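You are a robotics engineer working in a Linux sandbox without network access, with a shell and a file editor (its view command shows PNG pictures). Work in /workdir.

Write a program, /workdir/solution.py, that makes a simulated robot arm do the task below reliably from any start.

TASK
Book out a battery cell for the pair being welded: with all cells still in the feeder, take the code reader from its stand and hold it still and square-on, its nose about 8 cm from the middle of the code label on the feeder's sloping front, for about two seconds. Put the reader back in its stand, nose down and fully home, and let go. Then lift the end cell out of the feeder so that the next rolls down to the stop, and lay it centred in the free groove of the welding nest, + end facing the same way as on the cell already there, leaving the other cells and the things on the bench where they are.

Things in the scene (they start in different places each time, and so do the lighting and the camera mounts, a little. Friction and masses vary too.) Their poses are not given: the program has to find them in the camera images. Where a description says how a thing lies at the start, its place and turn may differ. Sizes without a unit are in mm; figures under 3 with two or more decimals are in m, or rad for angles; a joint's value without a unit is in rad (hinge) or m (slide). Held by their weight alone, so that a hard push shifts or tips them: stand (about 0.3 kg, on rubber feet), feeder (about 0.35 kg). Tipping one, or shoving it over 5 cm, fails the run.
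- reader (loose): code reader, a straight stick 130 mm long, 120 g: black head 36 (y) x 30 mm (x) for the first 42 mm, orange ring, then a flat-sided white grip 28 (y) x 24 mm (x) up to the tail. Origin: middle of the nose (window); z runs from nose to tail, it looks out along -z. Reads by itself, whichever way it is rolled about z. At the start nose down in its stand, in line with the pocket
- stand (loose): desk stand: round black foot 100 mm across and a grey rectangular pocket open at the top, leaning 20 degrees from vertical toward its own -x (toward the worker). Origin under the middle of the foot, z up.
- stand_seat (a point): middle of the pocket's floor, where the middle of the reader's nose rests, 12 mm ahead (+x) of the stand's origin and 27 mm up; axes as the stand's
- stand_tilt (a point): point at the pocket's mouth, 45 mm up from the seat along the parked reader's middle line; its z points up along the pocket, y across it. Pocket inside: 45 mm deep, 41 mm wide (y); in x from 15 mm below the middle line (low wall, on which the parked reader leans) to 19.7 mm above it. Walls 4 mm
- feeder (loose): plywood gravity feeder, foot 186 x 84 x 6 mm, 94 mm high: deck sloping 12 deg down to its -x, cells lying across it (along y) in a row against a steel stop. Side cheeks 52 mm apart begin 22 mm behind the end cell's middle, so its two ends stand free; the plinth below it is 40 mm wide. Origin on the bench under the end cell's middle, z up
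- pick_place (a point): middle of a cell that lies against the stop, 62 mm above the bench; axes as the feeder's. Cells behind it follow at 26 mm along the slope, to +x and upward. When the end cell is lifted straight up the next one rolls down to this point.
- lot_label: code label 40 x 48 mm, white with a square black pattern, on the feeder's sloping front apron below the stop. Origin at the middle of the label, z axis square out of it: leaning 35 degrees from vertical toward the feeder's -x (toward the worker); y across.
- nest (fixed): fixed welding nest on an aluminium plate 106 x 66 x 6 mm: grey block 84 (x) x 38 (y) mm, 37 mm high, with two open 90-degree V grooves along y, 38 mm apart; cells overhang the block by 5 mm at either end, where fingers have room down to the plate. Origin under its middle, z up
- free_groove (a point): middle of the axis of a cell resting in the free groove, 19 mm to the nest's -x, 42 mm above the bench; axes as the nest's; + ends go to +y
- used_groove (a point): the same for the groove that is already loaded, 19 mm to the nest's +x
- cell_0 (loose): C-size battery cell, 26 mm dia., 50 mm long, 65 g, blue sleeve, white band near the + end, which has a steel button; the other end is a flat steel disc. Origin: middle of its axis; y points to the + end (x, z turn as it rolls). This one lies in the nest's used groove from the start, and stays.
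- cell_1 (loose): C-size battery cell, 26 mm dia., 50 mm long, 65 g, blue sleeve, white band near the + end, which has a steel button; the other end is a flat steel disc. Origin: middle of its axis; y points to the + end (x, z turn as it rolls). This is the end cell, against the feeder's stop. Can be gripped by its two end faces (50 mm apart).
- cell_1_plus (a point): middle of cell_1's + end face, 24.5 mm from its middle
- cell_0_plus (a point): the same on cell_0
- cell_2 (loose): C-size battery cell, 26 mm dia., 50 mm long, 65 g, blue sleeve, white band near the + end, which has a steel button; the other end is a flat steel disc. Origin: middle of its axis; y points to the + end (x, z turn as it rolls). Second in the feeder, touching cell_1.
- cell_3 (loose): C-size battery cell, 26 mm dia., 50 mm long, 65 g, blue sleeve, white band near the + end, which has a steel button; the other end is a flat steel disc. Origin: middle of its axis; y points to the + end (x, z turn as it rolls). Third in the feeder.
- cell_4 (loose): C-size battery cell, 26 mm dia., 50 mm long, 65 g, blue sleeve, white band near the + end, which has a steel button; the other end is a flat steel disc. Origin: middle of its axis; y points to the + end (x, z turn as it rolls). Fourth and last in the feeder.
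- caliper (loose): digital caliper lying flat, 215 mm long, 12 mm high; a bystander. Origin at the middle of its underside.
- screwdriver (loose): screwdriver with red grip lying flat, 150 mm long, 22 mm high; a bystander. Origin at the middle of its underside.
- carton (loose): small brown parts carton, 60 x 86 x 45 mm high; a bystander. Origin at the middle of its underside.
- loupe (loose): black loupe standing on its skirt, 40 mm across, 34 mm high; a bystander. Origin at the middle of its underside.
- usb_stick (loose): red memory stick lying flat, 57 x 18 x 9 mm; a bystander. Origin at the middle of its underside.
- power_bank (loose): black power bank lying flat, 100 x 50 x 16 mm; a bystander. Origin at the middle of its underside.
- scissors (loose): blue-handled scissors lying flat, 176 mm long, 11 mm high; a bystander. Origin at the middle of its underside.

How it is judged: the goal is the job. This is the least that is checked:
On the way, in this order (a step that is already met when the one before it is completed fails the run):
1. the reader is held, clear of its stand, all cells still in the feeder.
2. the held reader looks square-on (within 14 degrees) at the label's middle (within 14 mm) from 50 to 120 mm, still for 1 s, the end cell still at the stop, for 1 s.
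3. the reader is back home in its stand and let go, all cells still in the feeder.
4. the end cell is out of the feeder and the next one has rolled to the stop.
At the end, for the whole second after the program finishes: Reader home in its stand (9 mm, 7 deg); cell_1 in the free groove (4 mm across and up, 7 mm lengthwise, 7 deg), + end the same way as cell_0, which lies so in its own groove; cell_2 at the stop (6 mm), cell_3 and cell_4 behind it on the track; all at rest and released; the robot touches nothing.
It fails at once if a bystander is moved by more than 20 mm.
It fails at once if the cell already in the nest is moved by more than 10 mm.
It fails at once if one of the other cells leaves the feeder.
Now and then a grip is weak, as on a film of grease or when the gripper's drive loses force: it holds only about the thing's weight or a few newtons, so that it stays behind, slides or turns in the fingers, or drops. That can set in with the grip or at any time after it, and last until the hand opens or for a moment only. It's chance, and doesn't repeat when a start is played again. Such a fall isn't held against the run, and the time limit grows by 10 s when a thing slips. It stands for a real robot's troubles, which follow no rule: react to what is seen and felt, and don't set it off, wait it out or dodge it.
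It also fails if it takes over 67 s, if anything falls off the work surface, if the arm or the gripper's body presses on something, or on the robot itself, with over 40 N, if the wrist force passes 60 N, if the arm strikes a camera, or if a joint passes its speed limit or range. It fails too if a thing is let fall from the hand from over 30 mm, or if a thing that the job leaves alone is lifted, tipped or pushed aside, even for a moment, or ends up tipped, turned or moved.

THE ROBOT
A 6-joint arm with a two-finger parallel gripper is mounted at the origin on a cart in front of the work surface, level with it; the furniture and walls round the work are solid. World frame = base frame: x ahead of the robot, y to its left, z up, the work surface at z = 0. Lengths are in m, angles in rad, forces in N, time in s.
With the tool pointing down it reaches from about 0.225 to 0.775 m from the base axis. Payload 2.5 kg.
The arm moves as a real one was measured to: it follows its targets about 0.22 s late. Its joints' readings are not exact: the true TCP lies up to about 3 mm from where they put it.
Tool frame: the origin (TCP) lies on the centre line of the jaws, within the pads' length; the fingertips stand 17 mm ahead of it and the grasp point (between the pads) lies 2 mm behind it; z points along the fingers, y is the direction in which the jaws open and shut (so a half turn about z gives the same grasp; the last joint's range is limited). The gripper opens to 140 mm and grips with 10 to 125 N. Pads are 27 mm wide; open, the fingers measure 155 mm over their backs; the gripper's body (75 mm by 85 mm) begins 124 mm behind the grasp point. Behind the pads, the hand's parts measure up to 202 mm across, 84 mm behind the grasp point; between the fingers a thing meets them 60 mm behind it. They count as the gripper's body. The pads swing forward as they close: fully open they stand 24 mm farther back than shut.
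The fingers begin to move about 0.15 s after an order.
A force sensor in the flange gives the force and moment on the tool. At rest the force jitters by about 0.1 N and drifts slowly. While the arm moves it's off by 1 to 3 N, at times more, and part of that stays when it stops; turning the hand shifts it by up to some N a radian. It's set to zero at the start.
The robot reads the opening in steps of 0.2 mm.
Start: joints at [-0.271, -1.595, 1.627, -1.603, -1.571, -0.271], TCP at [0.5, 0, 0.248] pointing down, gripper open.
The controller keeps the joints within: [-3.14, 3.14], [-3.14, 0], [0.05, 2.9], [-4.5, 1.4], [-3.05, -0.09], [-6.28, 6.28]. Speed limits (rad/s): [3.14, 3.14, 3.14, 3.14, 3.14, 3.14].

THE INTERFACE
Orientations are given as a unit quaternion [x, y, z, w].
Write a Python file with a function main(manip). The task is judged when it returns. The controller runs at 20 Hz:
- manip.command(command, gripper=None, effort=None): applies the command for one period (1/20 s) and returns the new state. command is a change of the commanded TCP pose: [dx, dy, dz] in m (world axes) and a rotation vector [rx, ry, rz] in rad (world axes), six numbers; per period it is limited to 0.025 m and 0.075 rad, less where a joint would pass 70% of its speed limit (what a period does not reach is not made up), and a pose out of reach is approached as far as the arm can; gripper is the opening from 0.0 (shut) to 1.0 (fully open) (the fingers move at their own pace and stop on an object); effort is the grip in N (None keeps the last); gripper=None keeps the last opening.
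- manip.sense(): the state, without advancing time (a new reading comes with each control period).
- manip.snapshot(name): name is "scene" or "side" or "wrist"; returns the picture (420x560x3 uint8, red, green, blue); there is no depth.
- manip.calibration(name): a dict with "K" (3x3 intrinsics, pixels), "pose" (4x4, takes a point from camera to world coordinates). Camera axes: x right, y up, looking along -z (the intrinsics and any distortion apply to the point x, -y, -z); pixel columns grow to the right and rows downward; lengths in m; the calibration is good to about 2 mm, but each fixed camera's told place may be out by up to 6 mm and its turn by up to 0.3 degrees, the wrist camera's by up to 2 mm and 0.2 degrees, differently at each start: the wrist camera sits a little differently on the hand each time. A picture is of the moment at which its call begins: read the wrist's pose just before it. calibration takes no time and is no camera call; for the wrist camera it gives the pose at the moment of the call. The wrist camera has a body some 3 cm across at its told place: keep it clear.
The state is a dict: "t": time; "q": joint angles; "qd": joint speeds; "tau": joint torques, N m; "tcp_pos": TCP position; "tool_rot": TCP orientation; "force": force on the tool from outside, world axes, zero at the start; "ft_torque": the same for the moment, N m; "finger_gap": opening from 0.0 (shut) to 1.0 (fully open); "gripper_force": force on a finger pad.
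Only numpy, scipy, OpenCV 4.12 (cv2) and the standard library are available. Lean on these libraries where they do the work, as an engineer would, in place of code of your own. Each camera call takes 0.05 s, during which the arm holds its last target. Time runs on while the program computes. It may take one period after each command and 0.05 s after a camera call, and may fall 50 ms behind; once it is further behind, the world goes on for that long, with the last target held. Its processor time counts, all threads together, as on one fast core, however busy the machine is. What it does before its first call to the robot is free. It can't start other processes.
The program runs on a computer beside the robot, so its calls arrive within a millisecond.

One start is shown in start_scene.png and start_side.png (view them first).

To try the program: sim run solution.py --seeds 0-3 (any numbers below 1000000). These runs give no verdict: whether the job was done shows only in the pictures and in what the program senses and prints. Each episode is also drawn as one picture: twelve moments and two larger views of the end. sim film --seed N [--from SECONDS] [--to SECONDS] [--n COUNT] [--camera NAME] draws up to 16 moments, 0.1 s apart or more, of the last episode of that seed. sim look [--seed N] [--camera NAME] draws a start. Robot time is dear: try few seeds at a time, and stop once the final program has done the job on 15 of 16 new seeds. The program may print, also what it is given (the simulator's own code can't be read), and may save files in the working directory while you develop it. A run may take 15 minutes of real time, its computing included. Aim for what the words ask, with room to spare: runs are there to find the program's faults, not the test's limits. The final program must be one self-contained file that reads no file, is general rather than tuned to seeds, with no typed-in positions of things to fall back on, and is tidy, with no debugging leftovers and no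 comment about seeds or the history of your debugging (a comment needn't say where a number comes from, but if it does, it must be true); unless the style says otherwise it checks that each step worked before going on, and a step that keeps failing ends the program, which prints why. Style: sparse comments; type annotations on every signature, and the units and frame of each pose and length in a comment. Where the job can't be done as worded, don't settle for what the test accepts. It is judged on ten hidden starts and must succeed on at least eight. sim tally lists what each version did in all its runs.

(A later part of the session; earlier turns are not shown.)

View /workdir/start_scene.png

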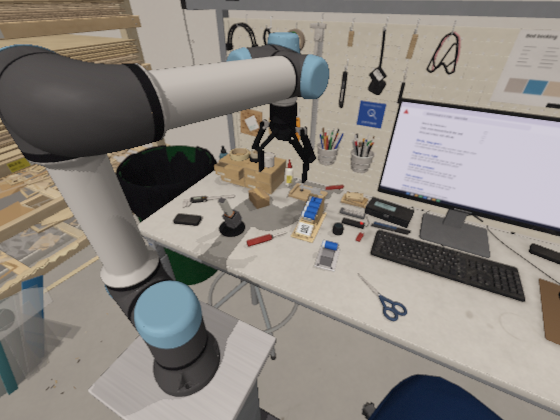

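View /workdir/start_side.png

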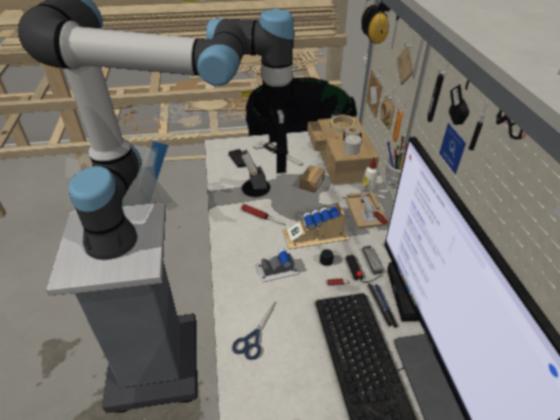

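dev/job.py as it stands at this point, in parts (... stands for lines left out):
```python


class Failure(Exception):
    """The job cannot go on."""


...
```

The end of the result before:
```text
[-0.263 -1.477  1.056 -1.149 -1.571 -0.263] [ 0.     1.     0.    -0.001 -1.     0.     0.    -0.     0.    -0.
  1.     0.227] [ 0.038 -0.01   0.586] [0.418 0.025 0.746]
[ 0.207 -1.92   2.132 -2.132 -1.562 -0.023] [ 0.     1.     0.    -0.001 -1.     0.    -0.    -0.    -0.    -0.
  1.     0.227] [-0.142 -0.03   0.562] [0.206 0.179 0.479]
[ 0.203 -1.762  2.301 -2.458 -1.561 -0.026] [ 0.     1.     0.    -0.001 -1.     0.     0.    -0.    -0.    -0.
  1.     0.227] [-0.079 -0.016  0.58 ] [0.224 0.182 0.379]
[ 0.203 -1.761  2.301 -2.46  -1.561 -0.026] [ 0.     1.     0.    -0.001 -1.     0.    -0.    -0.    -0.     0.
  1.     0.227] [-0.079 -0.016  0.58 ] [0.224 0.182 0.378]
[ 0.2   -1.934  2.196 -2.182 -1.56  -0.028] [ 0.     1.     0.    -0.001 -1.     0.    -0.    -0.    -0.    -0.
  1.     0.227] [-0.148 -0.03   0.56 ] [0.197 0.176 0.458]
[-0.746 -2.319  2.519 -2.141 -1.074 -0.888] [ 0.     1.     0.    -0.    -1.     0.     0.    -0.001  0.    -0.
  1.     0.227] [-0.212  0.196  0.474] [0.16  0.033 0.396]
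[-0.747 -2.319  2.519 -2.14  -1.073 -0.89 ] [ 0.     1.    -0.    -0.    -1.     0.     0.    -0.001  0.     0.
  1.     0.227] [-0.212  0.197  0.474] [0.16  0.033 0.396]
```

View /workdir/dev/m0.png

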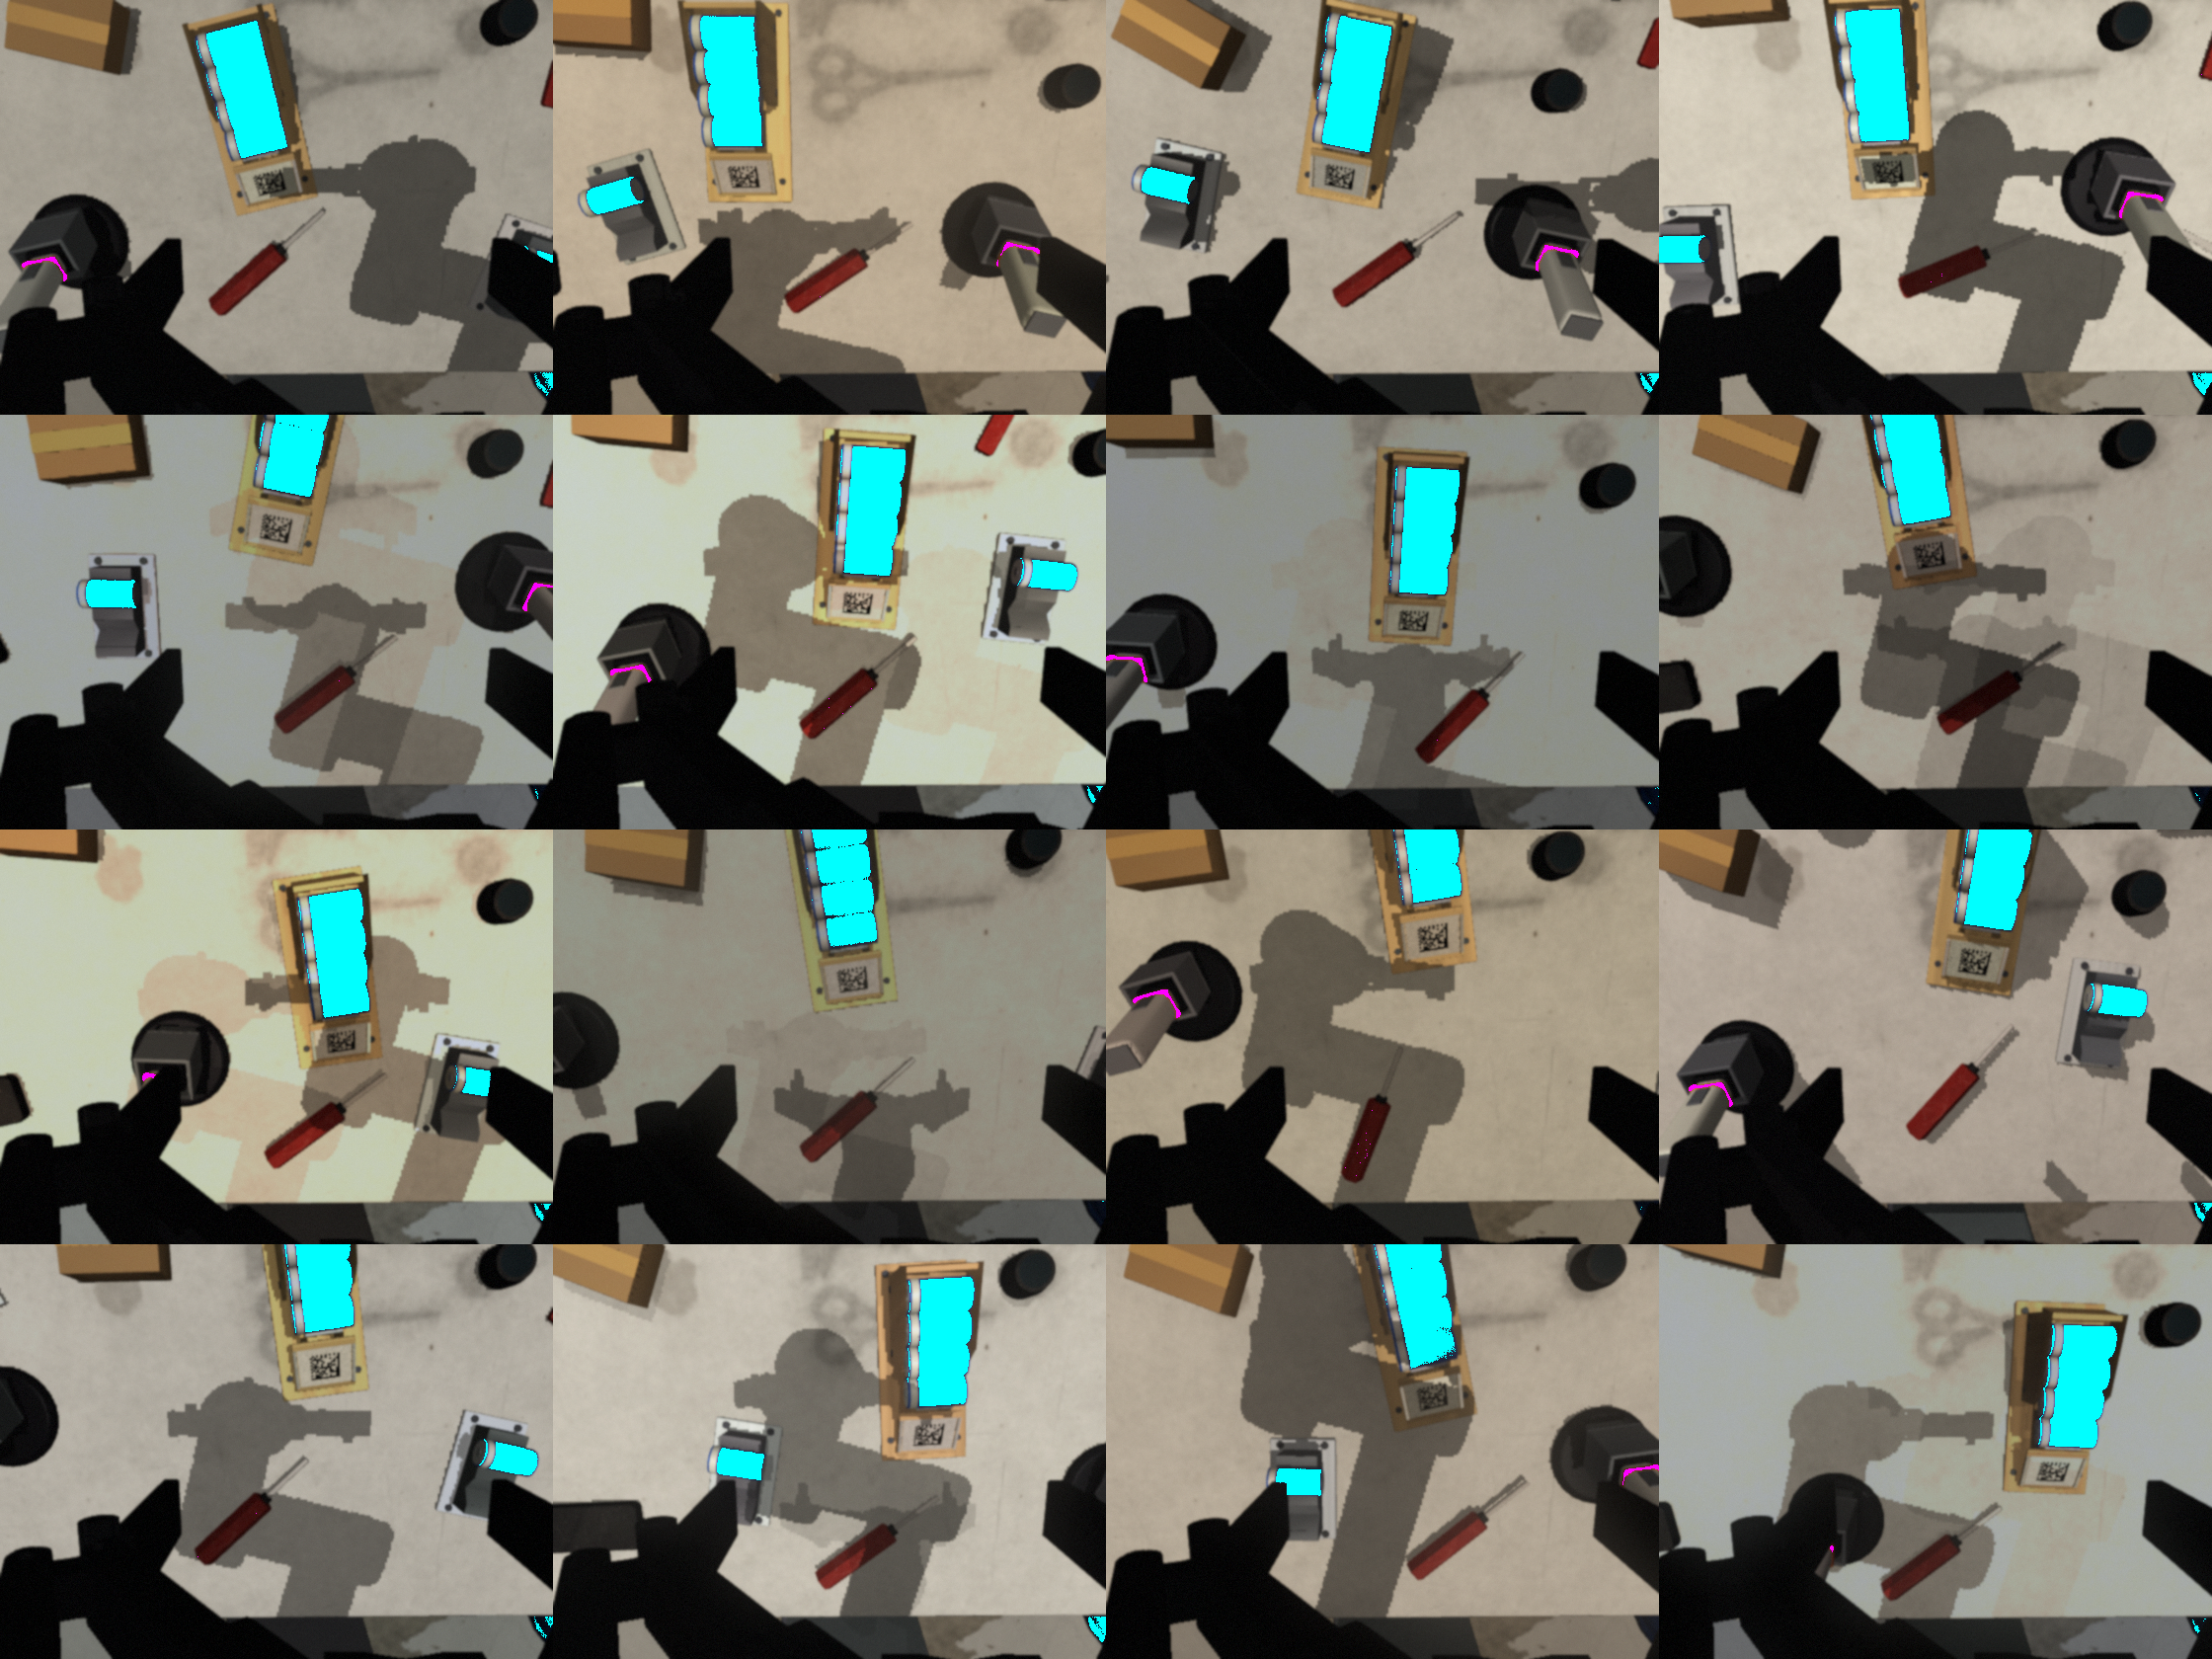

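```bash
cd /workdir; python3 - <<'E'
s=open('dev/vis.py').read()
s=s.replace('''from __future__ import annotations

from dataclasses import dataclass
from typing import Any, Callable, Optional, Sequence
''','''"""Book out a battery cell: read the feeder's label, park the reader, lay the end cell in the nest.

Things are found by colour in the wrist camera and located by fitting edge models to the picture.
Poses are 4x4 matrices in m and rad; the frame is named where each is defined.
"""
from typing import Any, Callable, Optional, Sequence
''')
s=s.replace('''# ---------------------------------------------------------------- edge models
''','''def apart(a: Array, b: Array, distance: float, degrees: float) -> bool:
    """Whether two poses of one frame differ by more than `distance` (m) or `degrees`."""
    return norm(a[:3, 3] - b[:3, 3]) > distance or norm(turn(a, b)) > np.radians(degrees)


def heading(frame: Array) -> float:
    """Direction (rad, about world z) of a world pose's x axis, read off its y axis."""
    return float(np.arctan2(-frame[0, 1], frame[1, 1]))


# ---------------------------------------------------------------- edge models
''')
s=s.replace('''        rows = []
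        for corners in solids:''','''        self.corners = np.vstack(solids)
        rows = []
        for corners in solids:''')
s=s.replace('''        mix = np.array''','''        self.blind = np.zeros(image.shape[:2], np.uint8)
        mix = np.array''')
s=s.replace('''    def shows(self''','''    def ignore(self, model: Model, frame: Array) -> None:
        """Leave out the part of the picture covered by a thing at a world pose (m)."""
        hull = cv2.convexHull(self.project(apply(frame, model.corners)).clip(-2000, 2000).astype(np.int32))
        cv2.fillConvexPoly(self.blind, hull, 255)
        cv2.polylines(self.blind, [hull], True, 255, 5)

    def shows(self''')
s=s.replace('''        local, eye = apply(inv(self.tool)''','''        clear[clear] = self.blind[pixels[clear, 1].astype(int), pixels[clear, 0].astype(int)] == 0
        local, eye = apply(inv(self.tool)''')
i=s.index('def edge_maps'); 
s=s[:i]+'''def rank(view: View, model: Model, guesses: Sequence[Array], span: int) -> list[Array]:
    """Slide each guessed world pose (m) level over +-`span` pixels to its best place; best first."""
    shifts = np.mgrid[-span:span + 1:2, -span:span + 1:2].reshape(2, -1).T
    height, width = view.image.shape[:2]
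    ranked = []
    for guess in guesses:
        points, pixels, normals = view.outline(model, guess)
        if len(points) < 20:
            continue
        bins = np.round(np.arctan2(normals[:, 1], normals[:, 0]) * 8 / np.pi).astype(int) % 8
        at = np.round(pixels).astype(int)[:, None] + shifts
        hits = view.edge_maps[bins[:, None], at[..., 1].clip(0, height - 1), at[..., 0].clip(0, width - 1)]
        scores = hits.sum(0) / (len(points) + 15)
        middle = apply(guess, points.mean(0))
        moved = view.lift(view.project(middle) + shifts[None, scores.argmax()], middle[2])[0]
        ranked.append((scores.max(), pose(*(moved - middle)) @ guess))
    return [guess for _, guess in sorted(ranked, key=lambda entry: -entry[0])]


def best_fit(views: Sequence[View], model: Model, starts: Sequence[Array], freedom: Array = ON_BENCH) -> Fit:
    return max((refine(views, model, start, freedom) for start in starts),
               key=lambda fit: fit[1], default=(np.eye(4), 0.0))
'''
s=s.replace('''    def project(self''','''    @cached_property
    def edge_maps(self) -> Array:
        """Edge strength (0 to 1) for eight directions, widened to forgive a small miss."""
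        dx, dy = (cv2.Sobel(self.tones, cv2.CV_32F, a, 1 - a) / 4 for a in (1, 0))
        xx, xy, yy = (np.einsum("ijk,ijk->ij", a, b) for a, b in ((dx, dx), (dx, dy), (dy, dy)))
        total = xx + yy + 1e-3
        strength = np.sqrt(total) / (np.sqrt(total) + 8 + 0.15 * cv2.blur(self.tones[..., 0], (7, 7)))
        maps = []
        for angle in np.arange(8) * np.pi / 8:
            c, s = float(np.cos(angle)), float(np.sin(angle))
            share = (c * c * xx + 2 * c * s * xy + s * s * yy) / total
            maps.append(cv2.GaussianBlur(strength * share * share * share, (0, 0), 1.0))
        return np.array(maps)

    @cached_property
    def blue(self) -> Array:
        return cv2.inRange(self.hsv, (100, 130, 20), (125, 255, 255))

    @cached_property
    def orange(self) -> Array:
        return cv2.inRange(self.hsv, (5, 175, 45), (14, 255, 255))

    def project(self''')
s=s.replace('from typing','from functools import cached_property\nfrom typing')
s=s.replace('MM = 1e-3','Fit = tuple[Array, float]  # world pose (m) and how well the edges match there (0 to 1)\nMM = 1e-3')
s=s.replace('''(5, 4, 3, 2, 2)) -> tuple[Array, float]:
    """World pose (m) at which the model's edges best match the pictures, and the match (0 to 1)."""''','''(5, 4, 3, 2, 2)) -> Fit:
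    """Pull a world pose (m) onto the pictures' edges, seeking them within `reaches` pixels in turn."""''')
s=s.replace('''ON_BENCH = np.array([0.02, 0.02, 0.002, 0, 0, 0.3])  # freedom of a fit: m and rad, model frame
''','''# Freedom of a fit: shifts (m) and turns (rad) in the model's frame.
ON_BENCH = np.array([0.02, 0.02, 0.001, 0, 0, 0.3])
READER_FREE = np.array([0.02, 0.02, 0.02, 0.2, 0.2, 0.2])
CELL_FREE = np.array([0.02, 0.02, 0.02, 0.1, 0, 0.2])
CELL_LEVEL = np.array([0.02, 0.02, 0.001, 0.01, 0, 0.2])
''')
open('dev/vis.py','w').write(s)

t=open('dev/things.py').read()
t=t[:t.index('def blue(')]
t=t.replace('''NEST_SCREENS = [box((-42, 42), (-19, 19), (6, 34))]
''','''NEST_SOLIDS += [MM * np.array([(x, y, z) for x, z in profile for y in (-19, 19)]) for profile in (
    [(-42, 6), (-19, 6), (-19, 23.6), (-32.4, 37), (-42, 37)],
    [(-19, 6), (19, 6), (19, 23.6), (5.6, 37), (-5.6, 37), (-19, 23.6)],
    [(42, 6), (19, 6), (19, 23.6), (32.4, 37), (42, 37)])]
''').replace('Model(NEST_SOLIDS, NEST_SCREENS)','Model(NEST_SOLIDS)').replace('PARKED = Model','STAND = Model(STAND_SOLIDS)\nPARKED = Model')
t=t.replace("ABOUT = pose(yaw=np.pi)","ABOUT = pose(yaw=np.pi)  # half a turn about a frame's own z")
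t+='''def blobs(view: View, mask: Array, height: float) -> list[tuple[Array, float, float]]:
    """Middle (m, world), area (mm^2) and long direction (rad) of each patch, taken to lie at `height` (m)."""
    solid = cv2.morphologyEx(mask & ~view.blind, cv2.MORPH_CLOSE, np.ones((3, 3), np.uint8))
    count, labels = cv2.connectedComponents(solid)
    rows, columns = np.nonzero(labels)
    points, owner = view.lift(np.c_[columns, rows], height), labels[rows, columns]
    found = []
    for label in range(1, count):
        patch = points[owner == label]
        if len(patch) >= 8:
            axis = np.linalg.eigh(np.cov(patch[:, :2].T))[1][:, 1]
            area = len(patch) * ((view.eye[2] - height) / view.intrinsics[0, 0] / MM) ** 2
            found.append((patch.mean(0), area, float(np.arctan2(axis[1], axis[0]))))
    return sorted(found, key=lambda blob: -blob[1])


def share_of(view: View, mask: Array, points: Array) -> float:
    """Share of the visible world points (m) that fall on the mask."""
    at = np.round(view.project(points[view.shows(points)])).astype(int)
    return float(np.mean(mask[at[:, 1], at[:, 0]] > 0)) if len(at) else 0.0


def sleeve(view: View, cell: Array, along: Sequence[float]) -> float:
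    """How blue (0 to 1) a cell at a world pose (m) looks at the places `along` its axis (m)."""
    axis = cell[:3, 1]
    facing = view.eye - cell[:3, 3]
    facing -= axis * (facing @ axis)
    facing /= norm(facing)
    points = [cell[:3, 3] + a * axis + 0.013 * (np.cos(b) * facing + np.sin(b) * np.cross(axis, facing))
              for a in along for b in (-0.5, -0.25, 0, 0.25, 0.5)]
    return share_of(view, view.blue, np.array(points))


def cell_at(view: View, cell: Array) -> bool:
    """Whether a cell shows at a world pose (m)."""
    return sleeve(view, cell, (-0.013, -0.007, 0, 0.007, 0.013)) > 0.75


def plus_ahead(view: View, cell: Array) -> Array:
    """The cell's world pose (m), turned if need be so that y points to the white band."""
    band = np.array([0.0175, 0.019, 0.0205])  # m, cell y
    return cell if sleeve(view, cell, band) <= sleeve(view, cell, -band) else cell @ ABOUT


def ring_at(view: View, reader: Array) -> bool:
    """Whether the orange ring of a reader at a world pose (m) shows."""
    around = [(x, y, z) for x in np.linspace(-13, 13, 7) for y in np.linspace(-15, 15, 7) for z in (44, 48)]
    return share_of(view, view.orange, apply(reader, MM * np.array(around))) > 0.06


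def find_feeder(view: View) -> Fit:
    guesses = [pose(*middle[:2], 0, angle + half + skew) @ pose(-0.038, 0.003)
               for middle, area, angle in blobs(view, view.blue, 0.078)[:2] if area > 1800
               for half in (0, np.pi) for skew in (-0.12, -0.04, 0.04, 0.12)]
    return best_fit([view], FEEDER, rank(view, FEEDER, guesses, 20)[:2])


def find_nest(view: View) -> Fit:
    guesses = [pose(*middle[:2], 0, angle + half + skew) @ pose(-0.019, 0.004)
               for middle, area, angle in blobs(view, view.blue, 0.048)[:4] if 500 < area < 1800
               for half in (-np.pi / 2, np.pi / 2) for skew in np.arange(-3, 4) * 0.08]
    starts = [start for start in rank(view, NEST, guesses, 8) if cell_at(view, start @ USED_GROOVE)]
    return best_fit([view], NEST, starts[:3])


def find_stand(view: View) -> Fit:
    """The stand with the reader in it: an orange ring on dark ground."""
    value = view.hsv[..., 2]
    dark = cv2.blur((value < 0.6 * np.percentile(value, 70)).astype(np.float32), (31, 31))
    rings = [middle for middle, area, _ in blobs(view, view.orange, 0.074)
             if area < 700 and dark[tuple(np.round(view.project(middle)).astype(int)[::-1])] > 0.25]
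    guesses = [pose(*middle[:2], 0, yaw) for middle in rings[:2] for yaw in np.radians(np.arange(0, 360, 12))]
    return best_fit([view], PARKED, rank(view, PARKED, guesses, 16)[:2])


def spot_reader(view: View) -> Fit:
    """A reader lying or leaning anywhere; its distance from the camera is rough."""
    guesses = [pose(*middle, yaw, np.pi / 2 - rise) @ pose(z=-0.046, yaw=roll)
               for middle, area, _ in blobs(view, view.orange, 0.025)[:2] if 25 < area < 900
               for yaw in np.radians(np.arange(0, 360, 10)) for rise in (0, 0.7) for roll in (0, np.pi / 2)]
    return best_fit([view], READER, rank(view, READER, guesses, 10)[:4], READER_FREE * [1, 1, 1, 0.5, 0.5, 0.5])


def spot_cell(view: View) -> Fit:
    """A cell lying anywhere; its distance from the camera is rough."""
    guesses = [pose(*middle, angle + half + skew) @ pose(y=0.004)
               for height in (0.013, 0.08) for middle, area, angle in blobs(view, view.blue, height)[:4]
               if 350 < area < 1800 for half in (-np.pi / 2, np.pi / 2) for skew in np.arange(-3, 4) * 0.1]
    starts = [start for start in rank(view, CELL, guesses, 8) if cell_at(view, start)]
    return best_fit([view], CELL, starts[:3], CELL_FREE)


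def triangulate(first: View, second: View, model: Model, rough: Array, freedom: Array) -> Fit:
    """Fix a `rough` world pose (m) from the first picture along its line of sight with the second."""
    pixel = first.project(rough[None, :3, 3])
    starts = [pose(*(first.lift(pixel, height)[0] - rough[:3, 3])) @ rough for height in np.arange(0.01, 0.12, 0.01)]
    starts.sort(key=lambda start: -refine([second], model, start, ON_BENCH / 4, (5, 3))[1])
    return best_fit([first, second], model, starts[:3], freedom)
'''
open('dev/things.py','w').write(t)
E
cat > dev/job.py <<'E'


# ---------------------------------------------------------------- the arm

PERIOD = 0.05  # s
STROKE = 0.14  # m, full opening
EFFORT = 30.0  # N
FINGERTIP, HALF_PAD, WRIST = 0.017, 0.0135, -0.327  # m, tool frame: z of the tips, x of the pads' edges, z of the wrist


class Failure(Exception):
    """The job cannot go on."""


class Setback(Exception):
    """A step went wrong and can be tried again with an empty hand."""


class Arm:
    """Smooth, force-watched moves; poses are of the TCP, in m, world frame."""

    def __init__(self, manip: Any) -> None:
        self.manip = manip
        self.state = manip.sense()
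        self.target = self.tool
        self.attitude = turn(DOWN, self.target)  # rad, world; kept continuous so that the wrist never winds up
        self.held_width = 0.0  # m

    @property
    def tool(self) -> Array:
        frame = pose(*self.state["tcp_pos"])
        frame[:3, :3] = Rotation.from_quat(self.state["tool_rot"]).as_matrix()
        return frame

    @property
    def gap(self) -> float:
        """Opening (m)."""
        return self.state["finger_gap"] * STROKE

    def send(self, target: Array, gap: Optional[float] = None) -> None:
        change = np.r_[target[:3, 3] - self.target[:3, 3], turn(self.target, target)]
        self.state = self.manip.command(change, gripper=None if gap is None else gap / STROKE, effort=EFFORT)
        self.target = target

    def step(self, target: Array, gap: Optional[float] = None) -> None:
        before = norm(self.state["force"])
        self.send(target, gap)
        if norm(self.state["force"]) > max(25.0, before):
            self.recoil(0.004 * self.state["force"] / norm(self.state["force"]))
            raise Failure("the hand ran into something")
        if self.gap < self.held_width - 0.008:
            self.held_width = 0.0
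            raise Setback("the thing slipped out of the hand")

    def recoil(self, shift: Array) -> None:
        """Stop at once, `shift` (m, world) from where the TCP is."""
        goal = self.tool[:3, 3] + shift
        for _ in range(5):
            rest = goal - self.target[:3, 3]
            self.send(pose(*(rest * min(1.0, 0.02 / (norm(rest) + 1e-9)))) @ self.target)

    def wait(self, seconds: float) -> None:
        for _ in range(round(seconds / PERIOD)):
            self.step(self.target)

    def settle(self) -> None:
        for _ in range(25):
            if not apart(self.tool, self.target, 0.4 * MM, 0.12):
                return
            self.step(self.target)
        if apart(self.tool, self.target, 0.004, 1.5):
            raise Failure("the arm cannot reach its target")

    def move(self, goal: Array, speed: float = 0.25, gap: Optional[float] = None, settle: bool = True) -> None:
        """Straight move at a mean `speed` (m/s), setting the opening to `gap` (m) on the way."""
        start, first, last = self.target[:3, 3], self.attitude, turn(DOWN, goal)
        if norm(last) > 2.4:
            last = min(last, last * (1 - 2 * np.pi / norm(last)), key=lambda option: norm(option - first))
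        shift = goal[:3, 3] - start
        count = int(max(norm(shift) / speed, norm(last - first) / 0.85, 0.25) / PERIOD) + 1
        for share in (1 - np.cos(np.pi * np.arange(1, count + 1) / count)) / 2:
            self.attitude = first + share * (last - first)
            self.step(twist(np.r_[start + share * shift, self.attitude]) @ DOWN, gap)
        if settle:
            self.settle()

    def rise_to(self, height: float, speed: float = 0.2) -> None:
        """Go straight up until the TCP is at least at `height` (m)."""
        if self.target[2, 3] < height - 0.002:
            self.move(pose(z=height - self.target[2, 3]) @ self.target, speed, settle=False)

    def press(self, goal: Array, speed: float, limit: float) -> bool:
        """Creep to the goal's position at `speed` (m/s); stop and return True if over `limit` (N) resists."""
        start, idle = self.target, self.state["force"]
        shift = goal[:3, 3] - start[:3, 3]
        way = shift / (norm(shift) + 1e-9)
        count = int(norm(shift) / speed / PERIOD) + 1
        for i in range(1, count + 7):
            self.send(pose(*(shift * min(1.0, i / count))) @ start)
            push = idle - self.state["force"]
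            if push @ way > limit or norm(push) > 4 * limit:
                self.recoil(-0.3 * MM * way)
                return True
        return False

    def set_gap(self, gap: float) -> None:
        """Drive the fingers toward an opening (m) until they stop."""
        self.held_width = 0.0
        self.send(self.target, gap)
        self.wait(0.25)
        for _ in range(30):
            before = self.gap
            self.wait(0.1)
            if abs(self.gap - before) < 0.3 * MM:
                return

    def grasp(self, width: float) -> None:
        """Close on a thing `width` (m) across."""
        self.set_gap(0.0)
        if abs(self.gap - width) > 0.004:
            found = self.gap
            self.set_gap(width + 0.02)
            raise Setback(f"the fingers closed to {found / MM:.0f} mm instead of {width / MM:.0f} mm")
        self.held_width = self.gap

    def release(self) -> None:
        self.set_gap(max(self.gap, self.held_width) + 0.024)

    def look(self) -> View:
        self.state = self.manip.sense()
        told = self.manip.calibration("wrist")
        return View(self.manip.snapshot("wrist"), np.asarray(told["K"]), np.asarray(told["pose"]), self.tool, self.gap)


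def wrist_radius(tool: Array) -> float:
    """Distance (m) of the wrist from the base axis for a world pose of the TCP."""
    return norm(apply(tool, [0, 0, WRIST])[:2])


def off_the_bench(tool: Array) -> Array:
    """The world pose (m) drawn back along the fingers until their tips clear the bench."""
    lowest = apply(tool, [(x, y, FINGERTIP) for x in (-HALF_PAD, HALF_PAD) for y in (-0.025, 0.025)])[:, 2].min()
    return tool @ pose(z=min(0.0, (0.004 - lowest) / tool[2, 2]))


def clutter(view: View, tool: Array, gap: float) -> float:
    """Share (0 to 1) of coloured or black ground under fingers at a world pose (m), open by `gap` (m)."""
    busy = (view.hsv[..., 1] > 110) | (view.hsv[..., 2] < 0.25 * np.percentile(view.hsv[..., 2], 70))
    tips = [(x, side * (gap / 2 + y), 0.008) for x in np.linspace(-0.016, 0.016, 5)
            for y in (0.002, 0.007, 0.012) for side in (-1, 1)]
    return share_of(view, busy, apply(tool, tips))


# ---------------------------------------------------------------- the job

SURVEY = [pose(x, y, 0.45) @ DOWN for x, y in ((0.46, 0), (0.54, 0), (0.42, 0.15), (0.42, -0.15))]  # TCP; m, world
READING = LABEL @ pose(z=0.08)  # reader while it reads; m, feeder frame
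CELL_GRIP = pose(-0.005, 0, 0.005) @ DOWN  # TCP, set off so that the pads miss the next cell; m, cell frame
CELL_WIDTH = 0.048  # m
POCKET = 0.045  # m, depth
TRAVEL = 0.105  # m, world z of a carried thing's origin
FREE_HEIGHT = 0.20  # m, world z at which the empty hand clears the parked reader
GOOD_MATCH = 0.36
TRIES = 4


def reader_grip(slant: float, along: float = 0.084) -> Array:
    """TCP (m, reader frame) `along` (m) from the nose, the fingers at `slant` (rad) to the reader's axis."""
    return pose(z=along, pitch=slant) @ DOWN


class Job:
    """The things' poses are in m, world frame; `held` is the carried thing's pose in m, tool frame."""

    def __init__(self, manip: Any) -> None:
        self.arm = Arm(manip)
        self.feeder = self.nest = self.stand = self.held = np.eye(4)
        self.held_match = 0.0
        self.label_read = False

    def run(self) -> None:
        self.survey()
        self.repeat("read the label and park the reader", self.reader_round)
        self.repeat("lay the cell in the nest", self.cell_round)
        self.check_feeder()

    def repeat(self, name: str, step: Callable[[], bool]) -> None:
        """Run `step` until it sees its work done."""
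        for _ in range(TRIES + 1):
            try:
                if step():
                    return
            except Setback as setback:
                print(f"Setback at {self.arm.state['t']:.1f} s: {setback}")
                self.arm.recoil(np.zeros(3))
                self.arm.rise_to(FREE_HEIGHT)
        raise Failure(f"could not {name} in {TRIES} tries")

    # ---- looking

    def look_at(self, frame: Array, height: float, side: float = 0.0) -> View:
        """Picture of a world pose (m), the TCP at `height` (m) and `side` (m) to its left."""
        yaw = (heading(frame) + np.pi / 2) % np.pi - np.pi / 2
        self.arm.move(pose(*frame[:2, 3], height, yaw) @ pose(-0.02, side - 0.01) @ DOWN, gap=0.11)
        return self.arm.look()

    def survey(self) -> None:
        finders = {"nest": find_nest, "feeder": find_feeder, "stand": find_stand}
        found = {name: (np.eye(4), 0.0) for name in finders}
        for viewpoint in SURVEY:
            self.arm.move(viewpoint)
            view = self.arm.look()
            for name, finder in finders.items():
                if found[name][1] < GOOD_MATCH:
                    found[name] = max(found[name], finder(view), key=lambda fit: fit[1])
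            show('survey',*found.values())#DEV
            if all(match > GOOD_MATCH - 0.06 for _, match in found.values()):
                break
        self.nest = self.inspect("nest", find_nest, found["nest"], 0.19)
        self.feeder = self.inspect("feeder", find_feeder, found["feeder"], 0.22)
        self.stand = self.inspect("stand", find_stand, found["stand"], 0.22)

    def inspect(self, name: str, finder: Callable[[View], Fit], rough: Fit, height: float) -> Array:
        """World pose (m) from a close look with the TCP at `height` (m); the hand steps aside if it is poor."""
        if rough[1] > 0.15:
            for side in (0.0, 0.06, -0.06):
                frame, match = finder(self.look_at(rough[0], height, side))
                show(name,(frame,match))#DEV
                if match > GOOD_MATCH and norm(frame[:3, 3] - rough[0][:3, 3]) < 0.06:
                    return frame
        raise Failure(f"could not find the {name}")

    def updated(self, view: View, model: Model, frame: Array) -> Array:
        """A known world pose (m) refitted in a new picture, or kept if that shows too little."""
        fitted, match = refine([view], model, frame)
        show('updated',(inv(frame)@fitted,match))#DEV
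        return fitted if match > GOOD_MATCH else frame

    def seek(self, name: str, spot: Callable[[View], Fit], model: Model, freedom: Array,
             known: Sequence[Array] = ()) -> tuple[Array, View]:
        """World pose (m) of a fallen thing, at rest, and a picture of it; `known` are world poses (m) to pass over."""
        def look() -> View:
            view = self.arm.look()
            for frame in known:
                view.ignore(model, frame)
            return view

        for viewpoint in SURVEY:
            self.arm.move(viewpoint, gap=STROKE)
            rough, match = spot(look())
            show('spot',(rough,match))#DEV
            for _ in range(3):
                if match < 0.25:
                    break
                middle = apply(rough, model.corners.mean(0))
                views = []
                for side in np.array([0.06, -0.06]) * np.sign(self.arm.target[1, 3] - middle[1] + 1e-9):
                    self.arm.move(pose(middle[0] - 0.03, middle[1] + side - 0.02, 0.21) @ DOWN)
                    views.append(look())
                rough, match = spot(views[1])
                frame, both = triangulate(views[1], views[0], model, rough, freedom)
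                show('tri',(rough,match),(frame,both))#DEV
                if both > max(0.3, 0.8 * match):
                    return frame, views[1]
        raise Failure(f"could not find the fallen {name}")

    # ---- carrying

    def take(self, model: Model, frame: Array, tool: Array, width: float) -> None:
        """Grasp a thing `width` (m) across; `frame` and `tool` are its and the TCP's world poses (m)."""
        self.arm.move(pose(z=0.075) @ tool, gap=width + 0.024, settle=False)
        self.arm.move(pose(z=0.035) @ tool, 0.12)
        if self.arm.press(tool, 0.035, 4.0) and apart(self.arm.tool, tool, 0.006, 5):
            raise Setback("the fingers met something on the way down")
        self.arm.settle()
        self.arm.grasp(width)
        self.held, self.held_match = inv(self.arm.tool) @ frame, 0.0
        self.check_hold(model)

    def check_hold(self, model: Model) -> tuple[bool, View]:
        """Refit `held`; return whether the thing has moved in the fingers, and the picture without it."""
        view = self.arm.look()
        before = self.held
        across = int(np.abs(before[1, :3]).argmax())
        freedom = np.array([0.01, 0.01, 0.01, 0.01, 0.01, 0.01])
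        freedom[across], freedom[3 + across] = 0.003, 0.2 if model is READER else 0.0
        frame, match = refine([view], model, view.tool @ before, freedom)
        if match < 0.85 * self.held_match:
            pitches = np.radians(np.arange(-42, 43, 6)) if model is READER else [0.0]
            guesses = [view.tool @ pose(z=slide, pitch=pitch) @ before
                       for slide in np.arange(-0.01, 0.061, 0.01) for pitch in pitches]
            starts = [inv(view.tool) @ guess for guess in rank(view, model, guesses, 24)]
            starts = [view.tool @ pose(y=before[1, 3] - start[1, 3]) @ start
                      for start in starts if abs(start[1, 3] - before[1, 3]) < 0.006]
            other, better = best_fit([view], model, starts[:4], freedom)
            show('wide',(inv(view.tool)@other,better))#DEV
            if better > match + 0.02:
                frame, match = other, better
        self.held = inv(view.tool) @ frame
        self.held_match = self.held_match or match
        show('held',(self.held,match),t=self.arm.state['t'],f=self.arm.state['gripper_force'])#DEV
        view.ignore(model, frame)
        return apart(before, self.held, 0.003, 3), view

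    def thing(self) -> Array:
        """World pose (m) of the carried thing."""
        return self.arm.tool @ self.held

    def tool_for(self, frame: Array) -> Array:
        """World pose (m) of the TCP that puts the carried thing at a world pose."""
        return frame @ inv(self.held)

    def lift_clear(self, model: Model) -> None:
        lowest = apply(self.arm.target @ self.held, model.corners)[:, 2].min()
        self.arm.rise_to(self.arm.target[2, 3] + TRAVEL - 0.012 - lowest, 0.1)

    # ---- the reader

    def reader_round(self) -> bool:
        """Look for the reader and do what is still to do with it; True once nothing is."""
        self.arm.rise_to(FREE_HEIGHT)
        view = self.look_at(self.stand, 0.21)
        self.stand = self.updated(view, PARKED, self.stand)
        seat = self.stand @ SEAT
        reader, match = refine([view], READER, seat, np.array([0.003, 0.003, 0.003, 0.03, 0.03, 0.03]))
        show('parked',(inv(seat)@reader,match))#DEV
        if match < 0.3 or not ring_at(view, reader) or apart(seat, reader, 0.006, 5):
            self.pick_up_reader()
        elif self.label_read:
            return True
        else:
            self.take(READER, reader, reader @ reader_grip(np.radians(20)), 0.028)
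            self.label_read = self.draw_reader() and self.read_label()
        self.park_reader()
        return False

    def draw_reader(self) -> bool:
        """Draw the reader out along the pocket; False if it slides in the fingers."""
        for height in (0.02, POCKET + 0.012):
            self.arm.move(self.tool_for(self.stand @ SEAT @ pose(0.0015, 0, height)), 0.07)
            if self.check_hold(READER)[0]:
                print("The reader slid in the fingers while being drawn.")
                return False
        return True

    def read_label(self) -> bool:
        """Hold the reader still before the label; False if it slides in the fingers."""
        self.arm.move(self.tool_for(self.stand @ SEAT @ pose(0.0015, 0, 0.08)), 0.1, settle=False)
        self.arm.move(self.tool_for(self.feeder @ READING), 0.17)
        slid, view = self.check_hold(READER)
        self.feeder = self.updated(view, FEEDER, self.feeder)
        if not slid and apart(self.thing(), self.feeder @ READING, 0.004, 3):
            self.arm.move(self.tool_for(self.feeder @ READING), 0.05)
        start, until = self.held, self.arm.state["t"] + 2.0
        while not slid and self.arm.state["t"] < until:
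            self.arm.wait(0.25)
            slid = self.check_hold(READER)[0] or apart(start, self.held, 0.003, 3)
        if slid:
            print("The reader slid in the fingers before the label was read.")
        return not slid

    def park_reader(self) -> None:
        """Put the held reader home in the pocket and let go."""
        roll = max((np.eye(4), ABOUT), key=lambda half: wrist_radius(self.tool_for(self.stand @ SEAT @ half)))

        def at(x: float, y: float, depth: float) -> Array:
            """World pose (m) of the TCP for the nose at a place (m) in the seat's frame."""
            return self.tool_for(self.stand @ SEAT @ pose(x, y, depth) @ roll)

        def nose() -> Array:
            """m, seat frame."""
            return (inv(self.stand @ SEAT) @ self.thing())[:3, 3]

        for x, y in ((0.002, 0), (0.002, 0), (0.002, 0.002), (0.002, -0.002), (0.004, 0), (0, 0)):
            if norm(nose()[:2]) > 0.02:
                self.lift_clear(READER)
                self.arm.move(at(x, y, 0.08), 0.17, settle=False)
                self.arm.move(at(x, y, 0.068), 0.1)
                self.stand = self.updated(self.check_hold(READER)[1], STAND, self.stand)
            if nose()[2] > POCKET - 0.006:
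                self.arm.move(at(x, y, max(nose()[2], POCKET + 0.007)), 0.06, settle=False)
                self.arm.move(at(x, y, POCKET + 0.005), 0.06)
                if self.check_hold(READER)[0]:
                    continue
                blocked = self.arm.press(at(x, y, POCKET - 0.005), 0.012, 4.0)
            else:
                blocked = False
            blocked = blocked or self.arm.press(at(0.0015, 0, 0.005), 0.03, 5.0)
            blocked = blocked or self.arm.press(at(0.001, 0, -0.004), 0.006, 2.5)
            self.check_hold(READER)
            show('nose',(pose(*nose()),blocked))#DEV
            if nose()[2] < 0.006:
                break
            if blocked:
                self.arm.move(at(*nose()[:2], POCKET + 0.012), 0.06)
                self.stand = self.updated(self.check_hold(READER)[1], STAND, self.stand)
        else:
            raise Failure("the reader would not go into its stand")
        self.arm.release()
        self.arm.move(self.arm.target @ pose(z=-0.085), 0.15, settle=False)

    def pick_up_reader(self) -> None:
        """Take a fallen reader by its grip, the fingers slanted so that it can be stood in the pocket."""
        reader, view = self.seek("reader", spot_reader, READER, READER_FREE)
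        quarter = max(range(4), key=lambda k: (reader @ pose(yaw=k * np.pi / 2))[2, 0])
        upper = reader @ pose(yaw=quarter * np.pi / 2)
        width = 0.024 if quarter % 2 else 0.028
        lean = np.arctan2(upper[2, 0], upper[2, 2])
        for slant in np.radians((50, 57, 64, 71)):
            options = [off_the_bench(upper @ reader_grip(min(slant, lean), along))
                       for along in (0.085, 0.095, 0.075, 0.105, 0.115)]
            tool = min(options, key=lambda option: round(clutter(view, option, width + 0.024), 1))
            if wrist_radius(tool) > 0.22:
                break
        self.arm.move(pose(z=0.2 - tool[2, 3]) @ tool, gap=width + 0.024, settle=False)
        self.take(READER, reader, tool, width)
        self.lift_clear(READER)
        self.arm.settle()
        self.check_hold(READER)

    # ---- the cell

    def cell_round(self) -> bool:
        """Find the cell and lay it in the free groove; True if it then lies there."""
        self.arm.rise_to(FREE_HEIGHT)
        view = self.look_at(self.feeder, 0.20)
        if all(cell_at(view, self.feeder @ slot) for slot in SLOTS):
            self.take_end_cell()
        else:
            self.take_fallen_cell()
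        self.lay_cell()
        return self.cell_laid()

    def take_end_cell(self) -> None:
        self.arm.move(self.feeder @ SLOTS[0] @ pose(-0.01, 0, 0.08) @ CELL_GRIP, 0.15, gap=0.09)
        view = self.arm.look()
        self.feeder = self.updated(view, FEEDER, self.feeder)
        slot = self.feeder @ SLOTS[0]
        cell = refine([view], CELL, plus_ahead(view, slot), np.array([0, 0.003, 0, 0, 0, 0]))[0]
        slot[:3, 3] = cell[:3, 3]
        self.take(CELL, cell, slot @ CELL_GRIP, CELL_WIDTH)
        self.arm.move(pose(z=0.009) @ self.arm.target, 0.03)
        if self.check_hold(CELL)[0]:
            self.arm.press(self.tool_for(cell), 0.01, 2.5)
            self.arm.release()
            raise Setback("the cell stayed behind in the feeder")
        self.arm.move(pose(z=0.05) @ slot @ CELL_GRIP, 0.06)
        self.check_hold(CELL)

    def take_fallen_cell(self) -> None:
        known = [self.feeder @ slot for slot in SLOTS[:3]] + [self.nest @ USED_GROOVE]
        cell, view = self.seek("cell", spot_cell, CELL, CELL_FREE, known)
        cell = plus_ahead(view, cell)
        cell = pose(*cell[:3, 3], heading(cell), 0, np.arcsin(cell[2, 1]))
        options = [off_the_bench(cell @ pose(x) @ CELL_GRIP) for x in (0.005, 0, 0.01)]
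        tool = min(options, key=lambda option: round(clutter(view, option, CELL_WIDTH + 0.024), 1))
        self.arm.move(pose(z=0.2 - tool[2, 3]) @ tool, gap=CELL_WIDTH + 0.024, settle=False)
        self.take(CELL, cell, tool, CELL_WIDTH)
        self.arm.rise_to(0.18, 0.12)

    def lay_cell(self) -> None:
        def above(height: float) -> Array:
            """World pose (m) of the TCP for the cell `height` (m) over its place."""
            return self.tool_for(self.nest @ FREE_GROOVE @ pose(z=height))

        self.arm.move(above(max(TRAVEL, self.thing()[2, 3]) - FREE_GROOVE[2, 3]), 0.17, settle=False)
        self.arm.move(above(0.025), 0.1)
        self.nest = self.updated(self.check_hold(CELL)[1], NEST, self.nest)
        self.arm.move(above(0.006), 0.04)
        self.arm.press(above(-0.005), 0.007, 2.5)
        show('laid',(inv(self.nest@FREE_GROOVE)@self.thing(),0))#DEV
        self.arm.release()

    def cell_laid(self) -> bool:
        self.arm.rise_to(0.13, 0.12)
        view = self.look_at(self.nest, 0.14)
        self.nest = self.updated(view, NEST, self.nest)
        groove = self.nest @ FREE_GROOVE
        cell, match = best_fit([view], CELL, rank(view, CELL, [groove], 20), CELL_LEVEL)
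        show('final',(inv(groove)@cell,match))#DEV
        same_way = plus_ahead(view, cell)[:3, 1] @ plus_ahead(view, self.nest @ USED_GROOVE)[:3, 1] > 0
        return cell_at(view, cell) and same_way and not apart(groove, cell, 0.004, 4)

    def check_feeder(self) -> None:
        self.arm.rise_to(FREE_HEIGHT)
        view = self.look_at(self.feeder, 0.20)
        if [cell_at(view, self.feeder @ slot) for slot in SLOTS] != [True, True, True, False]:
            raise Failure("the three other cells do not lie in a row from the feeder's stop")


def main(manip: Any) -> None:
    try:
        Job(manip).run()
    except Failure as failure:
        print(f"Stopped: {failure}.")
    else:
        print("Done: label read, reader home, cell in the nest, next cell at the stop.")
E
cat >> dev/wrap.py <<'E'
def show(n,*fits,**k):
    print(n,*[f"{(T[:3,3]*1e3).round(1)}{Rotation.from_matrix(T[:3,:3]).as_euler('ZYX',degrees=True).round(1)} {m:.2f}" for T,m in fits],*[f"{a}={b:.1f}" for a,b in k.items()])
E
cat > dev/b.sh <<'E'
cd /workdir; cat dev/vis.py dev/things.py dev/job.py dev/wrap.py > dev/try.py; cat dev/vis.py dev/things.py dev/job.py | grep -v '#DEV' > solution.py
E
sh dev/b.sh; sim run dev/try.py --seeds 0,9
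```

```text
seed 0: stopped at 67.00 s: out of time (67.0 s, 0.83 s of it while the program computed)
  peaks (forces smoothed over 0.04 s; joint_speed as a share of its limit): {'wrist_N': 35.65, 'joint_speed': 0.3}
  printed:
    dev/log/20203_bc35.pkl
    survey [ 406.6 -216.9   -0.1][-17.8   0.    0. ] 0.45 [543.5  46.8  -0. ][13.7  0.   0. ] 0.57 [437.1 233.   -0.1][13.3  0.   0. ] 0.62
    nest [ 405.7 -216.6    0. ][-17.7   0.    0. ] 0.40
    feeder [545.2  45.    0.7][13.7  0.   0. ] 0.56
    stand [440.2 231.2   0.2][13.1  0.   0. ] 0.61
    updated [ 0.  -0.1  0.2][0.1 0.  0. ] 0.61
    parked [ 0.3  0.1 -0.2][-0.1 -0.7  0.1] 0.43
    held [28.6  1.3 80. ][   0.    20.1 -179.9] 0.32 t=11.2 f=31.1
    held [28.9  1.4 80.4][   0.1   20.6 -179.7] 0.35 t=12.1 f=31.0
    held [28.7  1.5 83.1][   0.1   20.9 -179.6] 0.35 t=13.1 f=31.0
    held [27.9  1.5 83.1][   0.1   19.8 -179.5] 0.47 t=15.2 f=31.0
    updated [0.5 0.2 0.3][0.2 0.  0. ] 0.61
    held [27.8  1.5 83.5][   0.2   19.8 -179.5] 0.47 t=15.5 f=31.0
    held [27.8  1.5 83.8][   0.2   19.8 -179.4] 0.47 t=15.8 f=31.0
    held [27.8  1.5 84. ][   0.3   19.9 -179.4] 0.47 t=16.1 f=31.0
    held [27.8  1.5 84.5][   0.4   20.  -179.3] 0.47 t=16.4 f=31.0
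    held [27.8  1.5 84.8][   0.4   20.1 -179.2] 0.48 t=16.7 f=31.0
    held [27.7  1.5 84.9][   0.5   20.  -179.1] 0.48 t=17.0 f=31.0
    held [27.7  1.5 85.1][   0.6   20.  -179.1] 0.48 t=17.3 f=31.0
    held [28.2  1.5 86. ][   0.6   20.6 -179. ] 0.41 t=19.6 f=30.9
    updated [ 0.3  0.1 -0.1][0. 0. 0.] 0.68
    held [28.6  1.6 85.7][   0.7   21.3 -179. ] 0.37 t=20.7 f=30.9
    held [26.9  1.4 83.4][   0.7   18.8 -178.9] 0.42 t=22.6 f=32.4
    nose [ 3.3  0.3 37.1][0. 0. 0.] 1.00
    held [24.5  1.5 86.8][   0.6   16.8 -179. ] 0.35 t=23.4 f=31.0
    updated [ 0.  -0.2 -0.1][0.2 0.  0. ] 0.67
    held [24.1  1.6 87.6][   0.6   16.5 -178.9] 0.39 t=24.3 f=30.9
    held [25.   1.5 84.3][   0.7   16.8 -178.9] 0.41 t=26.0 f=32.0
    nose [ 4.1  0.2 39.7][0. 0. 0.] 1.00
    held [24.2  1.5 87.5][   0.7   16.5 -178.9] 0.38 t=26.8 f=31.0
    updated [-0.  -0.  -0.1][-0.3  0.   0. ] 0.66
    held [24.1  1.3 87.4][   0.6   16.4 -178.8] 0.38 t=27.7 f=30.9
    held [24.6  1.3 85.5][   0.7   16.7 -178.7] 0.41 t=29.5 f=30.9
    nose [ 2.4  2.1 37.7][0. 0. 0.] 1.00
    held [24.1  1.3 87.4][   0.6   16.5 -178.7] 0.37 t=30.3 f=30.9
    updated [ 0.5 -0.3 -0. ][0.7 0.  0. ] 0.65
    held [23.9  1.5 89.1][   0.6   16.6 -178.7] 0.39 t=31.2 f=31.0
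    held [24.8  1.5 86.3][   0.6   17.  -178.7] 0.42 t=32.9 f=32.1
    nose [ 4.6 -1.7 38. ][0. 0. 0.] 1.00
    held [24.3  1.5 88.8][   0.6   16.9 -178.7] 0.41 t=33.8 f=31.1
    updated [-0.   0.1 -0. ][-0.2  0.   0. ] 0.66
    held [24.3  1.5 89. ][   0.6   16.9 -178.7] 0.40 t=34.7 f=31.1
    held [25.3  1.5 83.1][   0.7   18.9 -178.6] 0.45 t=36.5 f=32.4
    nose [ 7.5  0.4 41. ][0. 0. 0.] 1.00
    held [26.2  1.4 79.4][   0.7   20.9 -178.7] 0.44 t=37.3 f=31.0
    updated [-0.1 -0.  -0. ][0.3 0.  0. ] 0.69
    held [26.1  1.4 77.8][   0.7   20.5 -178.8] 0.45 t=38.3 f=31.0
    held [22.4  0.8 75.7][   0.6   15.5 -178.8] 0.37 t=42.1 f=31.5
    nose [-2.   0.5  5.6][0. 0. 0.] 1.00
    updated [-0.1 -0.1  0. ][0.5 0.  0. ] 0.54
    parked [ 0.1 -1.4 -0.2][ 0.  -0.9 -0.3] 0.34
    updated [-0.1 -0.5  0.6][-0.2  0.   0. ] 0.55
    held [ 3.2  1.6 11.3][  -0.1   -0.  -179.9] 0.55 t=49.8 f=29.6
    held [5.8 1.3 5. ][  -0.1   -0.  -179.9] 0.59 t=50.5 f=29.8
    Setback at 52.2 s: the cell stayed behind in the feeder
    updated [-0.2  0.   0.5][0. 0. 0.] 0.56
    held [ 3.4  1.5 10.4][  -0.1   -0.  -180. ] 0.54 t=57.9 f=32.6
    held [5.9 1.3 4. ][  -0.1   -0.  -179.9] 0.60 t=58.7 f=32.5
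    Setback at 60.4 s: the cell stayed behind in the feeder
    updated [-0.2 -0.   0.1][0. 0. 0.] 0.55
    held [ 3.1  1.6 10.3][  -0.   -0. -180.] 0.54 t=66.1 f=32.4
    held [5.5 1.4 3.7][  -0.   -0. -180.] 0.56 t=66.8 f=32.4
seed 9: ran (33.52 s, 0.62 s of it while the program computed)
  peaks (forces smoothed over 0.04 s; joint_speed as a share of its limit): {'wrist_N': 14.69, 'joint_speed': 0.3}
  printed:
    dev/log/20203_3d7f.pkl
    survey [ 425.3 -253.    -0. ][-17.   0.   0.] 0.49 [575.1  14.7   0.1][8.5 0.  0. ] 0.55 [469.8 293.8  -0.1][15.4  0.   0. ] 0.57
    nest [ 423.8 -252.5    0.3][-16.7   0.    0. ] 0.44
    feeder [575.9  14.    0.6][8.6 0.  0. ] 0.55
    stand [472.4 292.9   0.1][15.2  0.   0. ] 0.54
    updated [ 0.  -0.1  0.1][-0.1  0.   0. ] 0.54
    parked [-0.3  0.2 -0.7][ 0.1 -0.8  0.2] 0.36
    held [30.1  1.4 76.4][ -0.   21.6 180. ] 0.26 t=11.5 f=31.9
    held [31.4  1.4 76. ][ -0.   22.8 179.9] 0.30 t=12.4 f=31.8
    held [32.   1.8 78.4][ -0.1  24.3 179.9] 0.33 t=13.5 f=31.8
    held [31.8  1.8 78.7][ -0.2  24.  179.8] 0.40 t=16.0 f=31.8
    updated [0.8 0.2 0.4][0.1 0.  0. ] 0.56
    held [31.8  1.8 78.5][ -0.2  23.7 179.7] 0.38 t=16.3 f=31.8
    held [31.8  1.8 78. ][ -0.3  23.6 179.5] 0.38 t=16.6 f=31.8
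    held [31.8  1.8 77.7][ -0.3  23.5 179.4] 0.38 t=16.9 f=31.8
    held [31.9  1.8 77.4][ -0.4  23.5 179.3] 0.38 t=17.2 f=31.8
    held [31.9  1.9 77.2][ -0.4  23.4 179.2] 0.39 t=17.5 f=31.8
    held [31.9  1.9 77.1][ -0.5  23.6 179.1] 0.38 t=17.8 f=31.8
    held [31.9  1.9 76.8][ -0.5  23.6 179. ] 0.38 t=18.1 f=31.8
    held [34.7  2.  76.2][ -0.6  26.7 179. ] 0.34 t=20.8 f=31.8
    updated [0.1 0.2 0. ][-0.2  0.   0. ] 0.61
    held [35.5  1.9 75.5][ -0.7  27.7 179. ] 0.33 t=21.9 f=31.8
    held [37.   1.7 71. ][ -0.7  28.  179.1] 0.34 t=23.1 f=31.8
    nose [ 6.6  0.1 46. ][0. 0. 0.] 1.00
    held [37.7  1.8 72.4][ -0.7  29.8 179.1] 0.34 t=23.8 f=31.8
    updated [-0.2 -0.1  0. ][-0.  0.  0.] 0.64
    held [37.6  1.8 74.8][ -0.8  30.  179.1] 0.36 t=24.8 f=31.8
    held [40.2  1.8 74. ][ -0.9  33.4 179. ] 0.36 t=25.8 f=32.3
    nose [ 4.5 -0.  41.5][0. 0. 0.] 1.00
    held [39.9  1.8 73.8][ -0.9  32.7 179. ] 0.33 t=26.7 f=31.8
    updated [-0.2  0.   0.1][-0.  0.  0.] 0.64
    held [42.8  1.6 71. ][ -1.1  35.7 179. ] 0.35 t=27.6 f=31.8
    held [43.3  1.7 70.1][ -1.2  36.1 178.9] 0.30 t=28.4 f=31.8
    held [45.1  1.6 65.6][ -1.2  37.1 178.8] 0.36 t=29.6 f=32.3
    nose [ 6.8 -2.1 45.2][0. 0. 0.] 1.00
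    held [45.9  1.6 64.3][ -1.2  38.1 178.8] 0.30 t=30.4 f=31.8
    updated [-0.   0.1  0.1][-0.1  0.   0. ] 0.61
    held [48.4  1.6 62.4][ -1.3  41.1 178.7] 0.32 t=31.4 f=31.8
    held [50.9  1.5 60.6][ -1.5  44.2 178.5] 0.29 t=32.2 f=31.8
    Stopped: the reader would not go into its stand.
seed 0 drawn, picture: /workdir/pics/film_7_0.png
seed 9 drawn, picture: /workdir/pics/film_7_9.png
2 run
```

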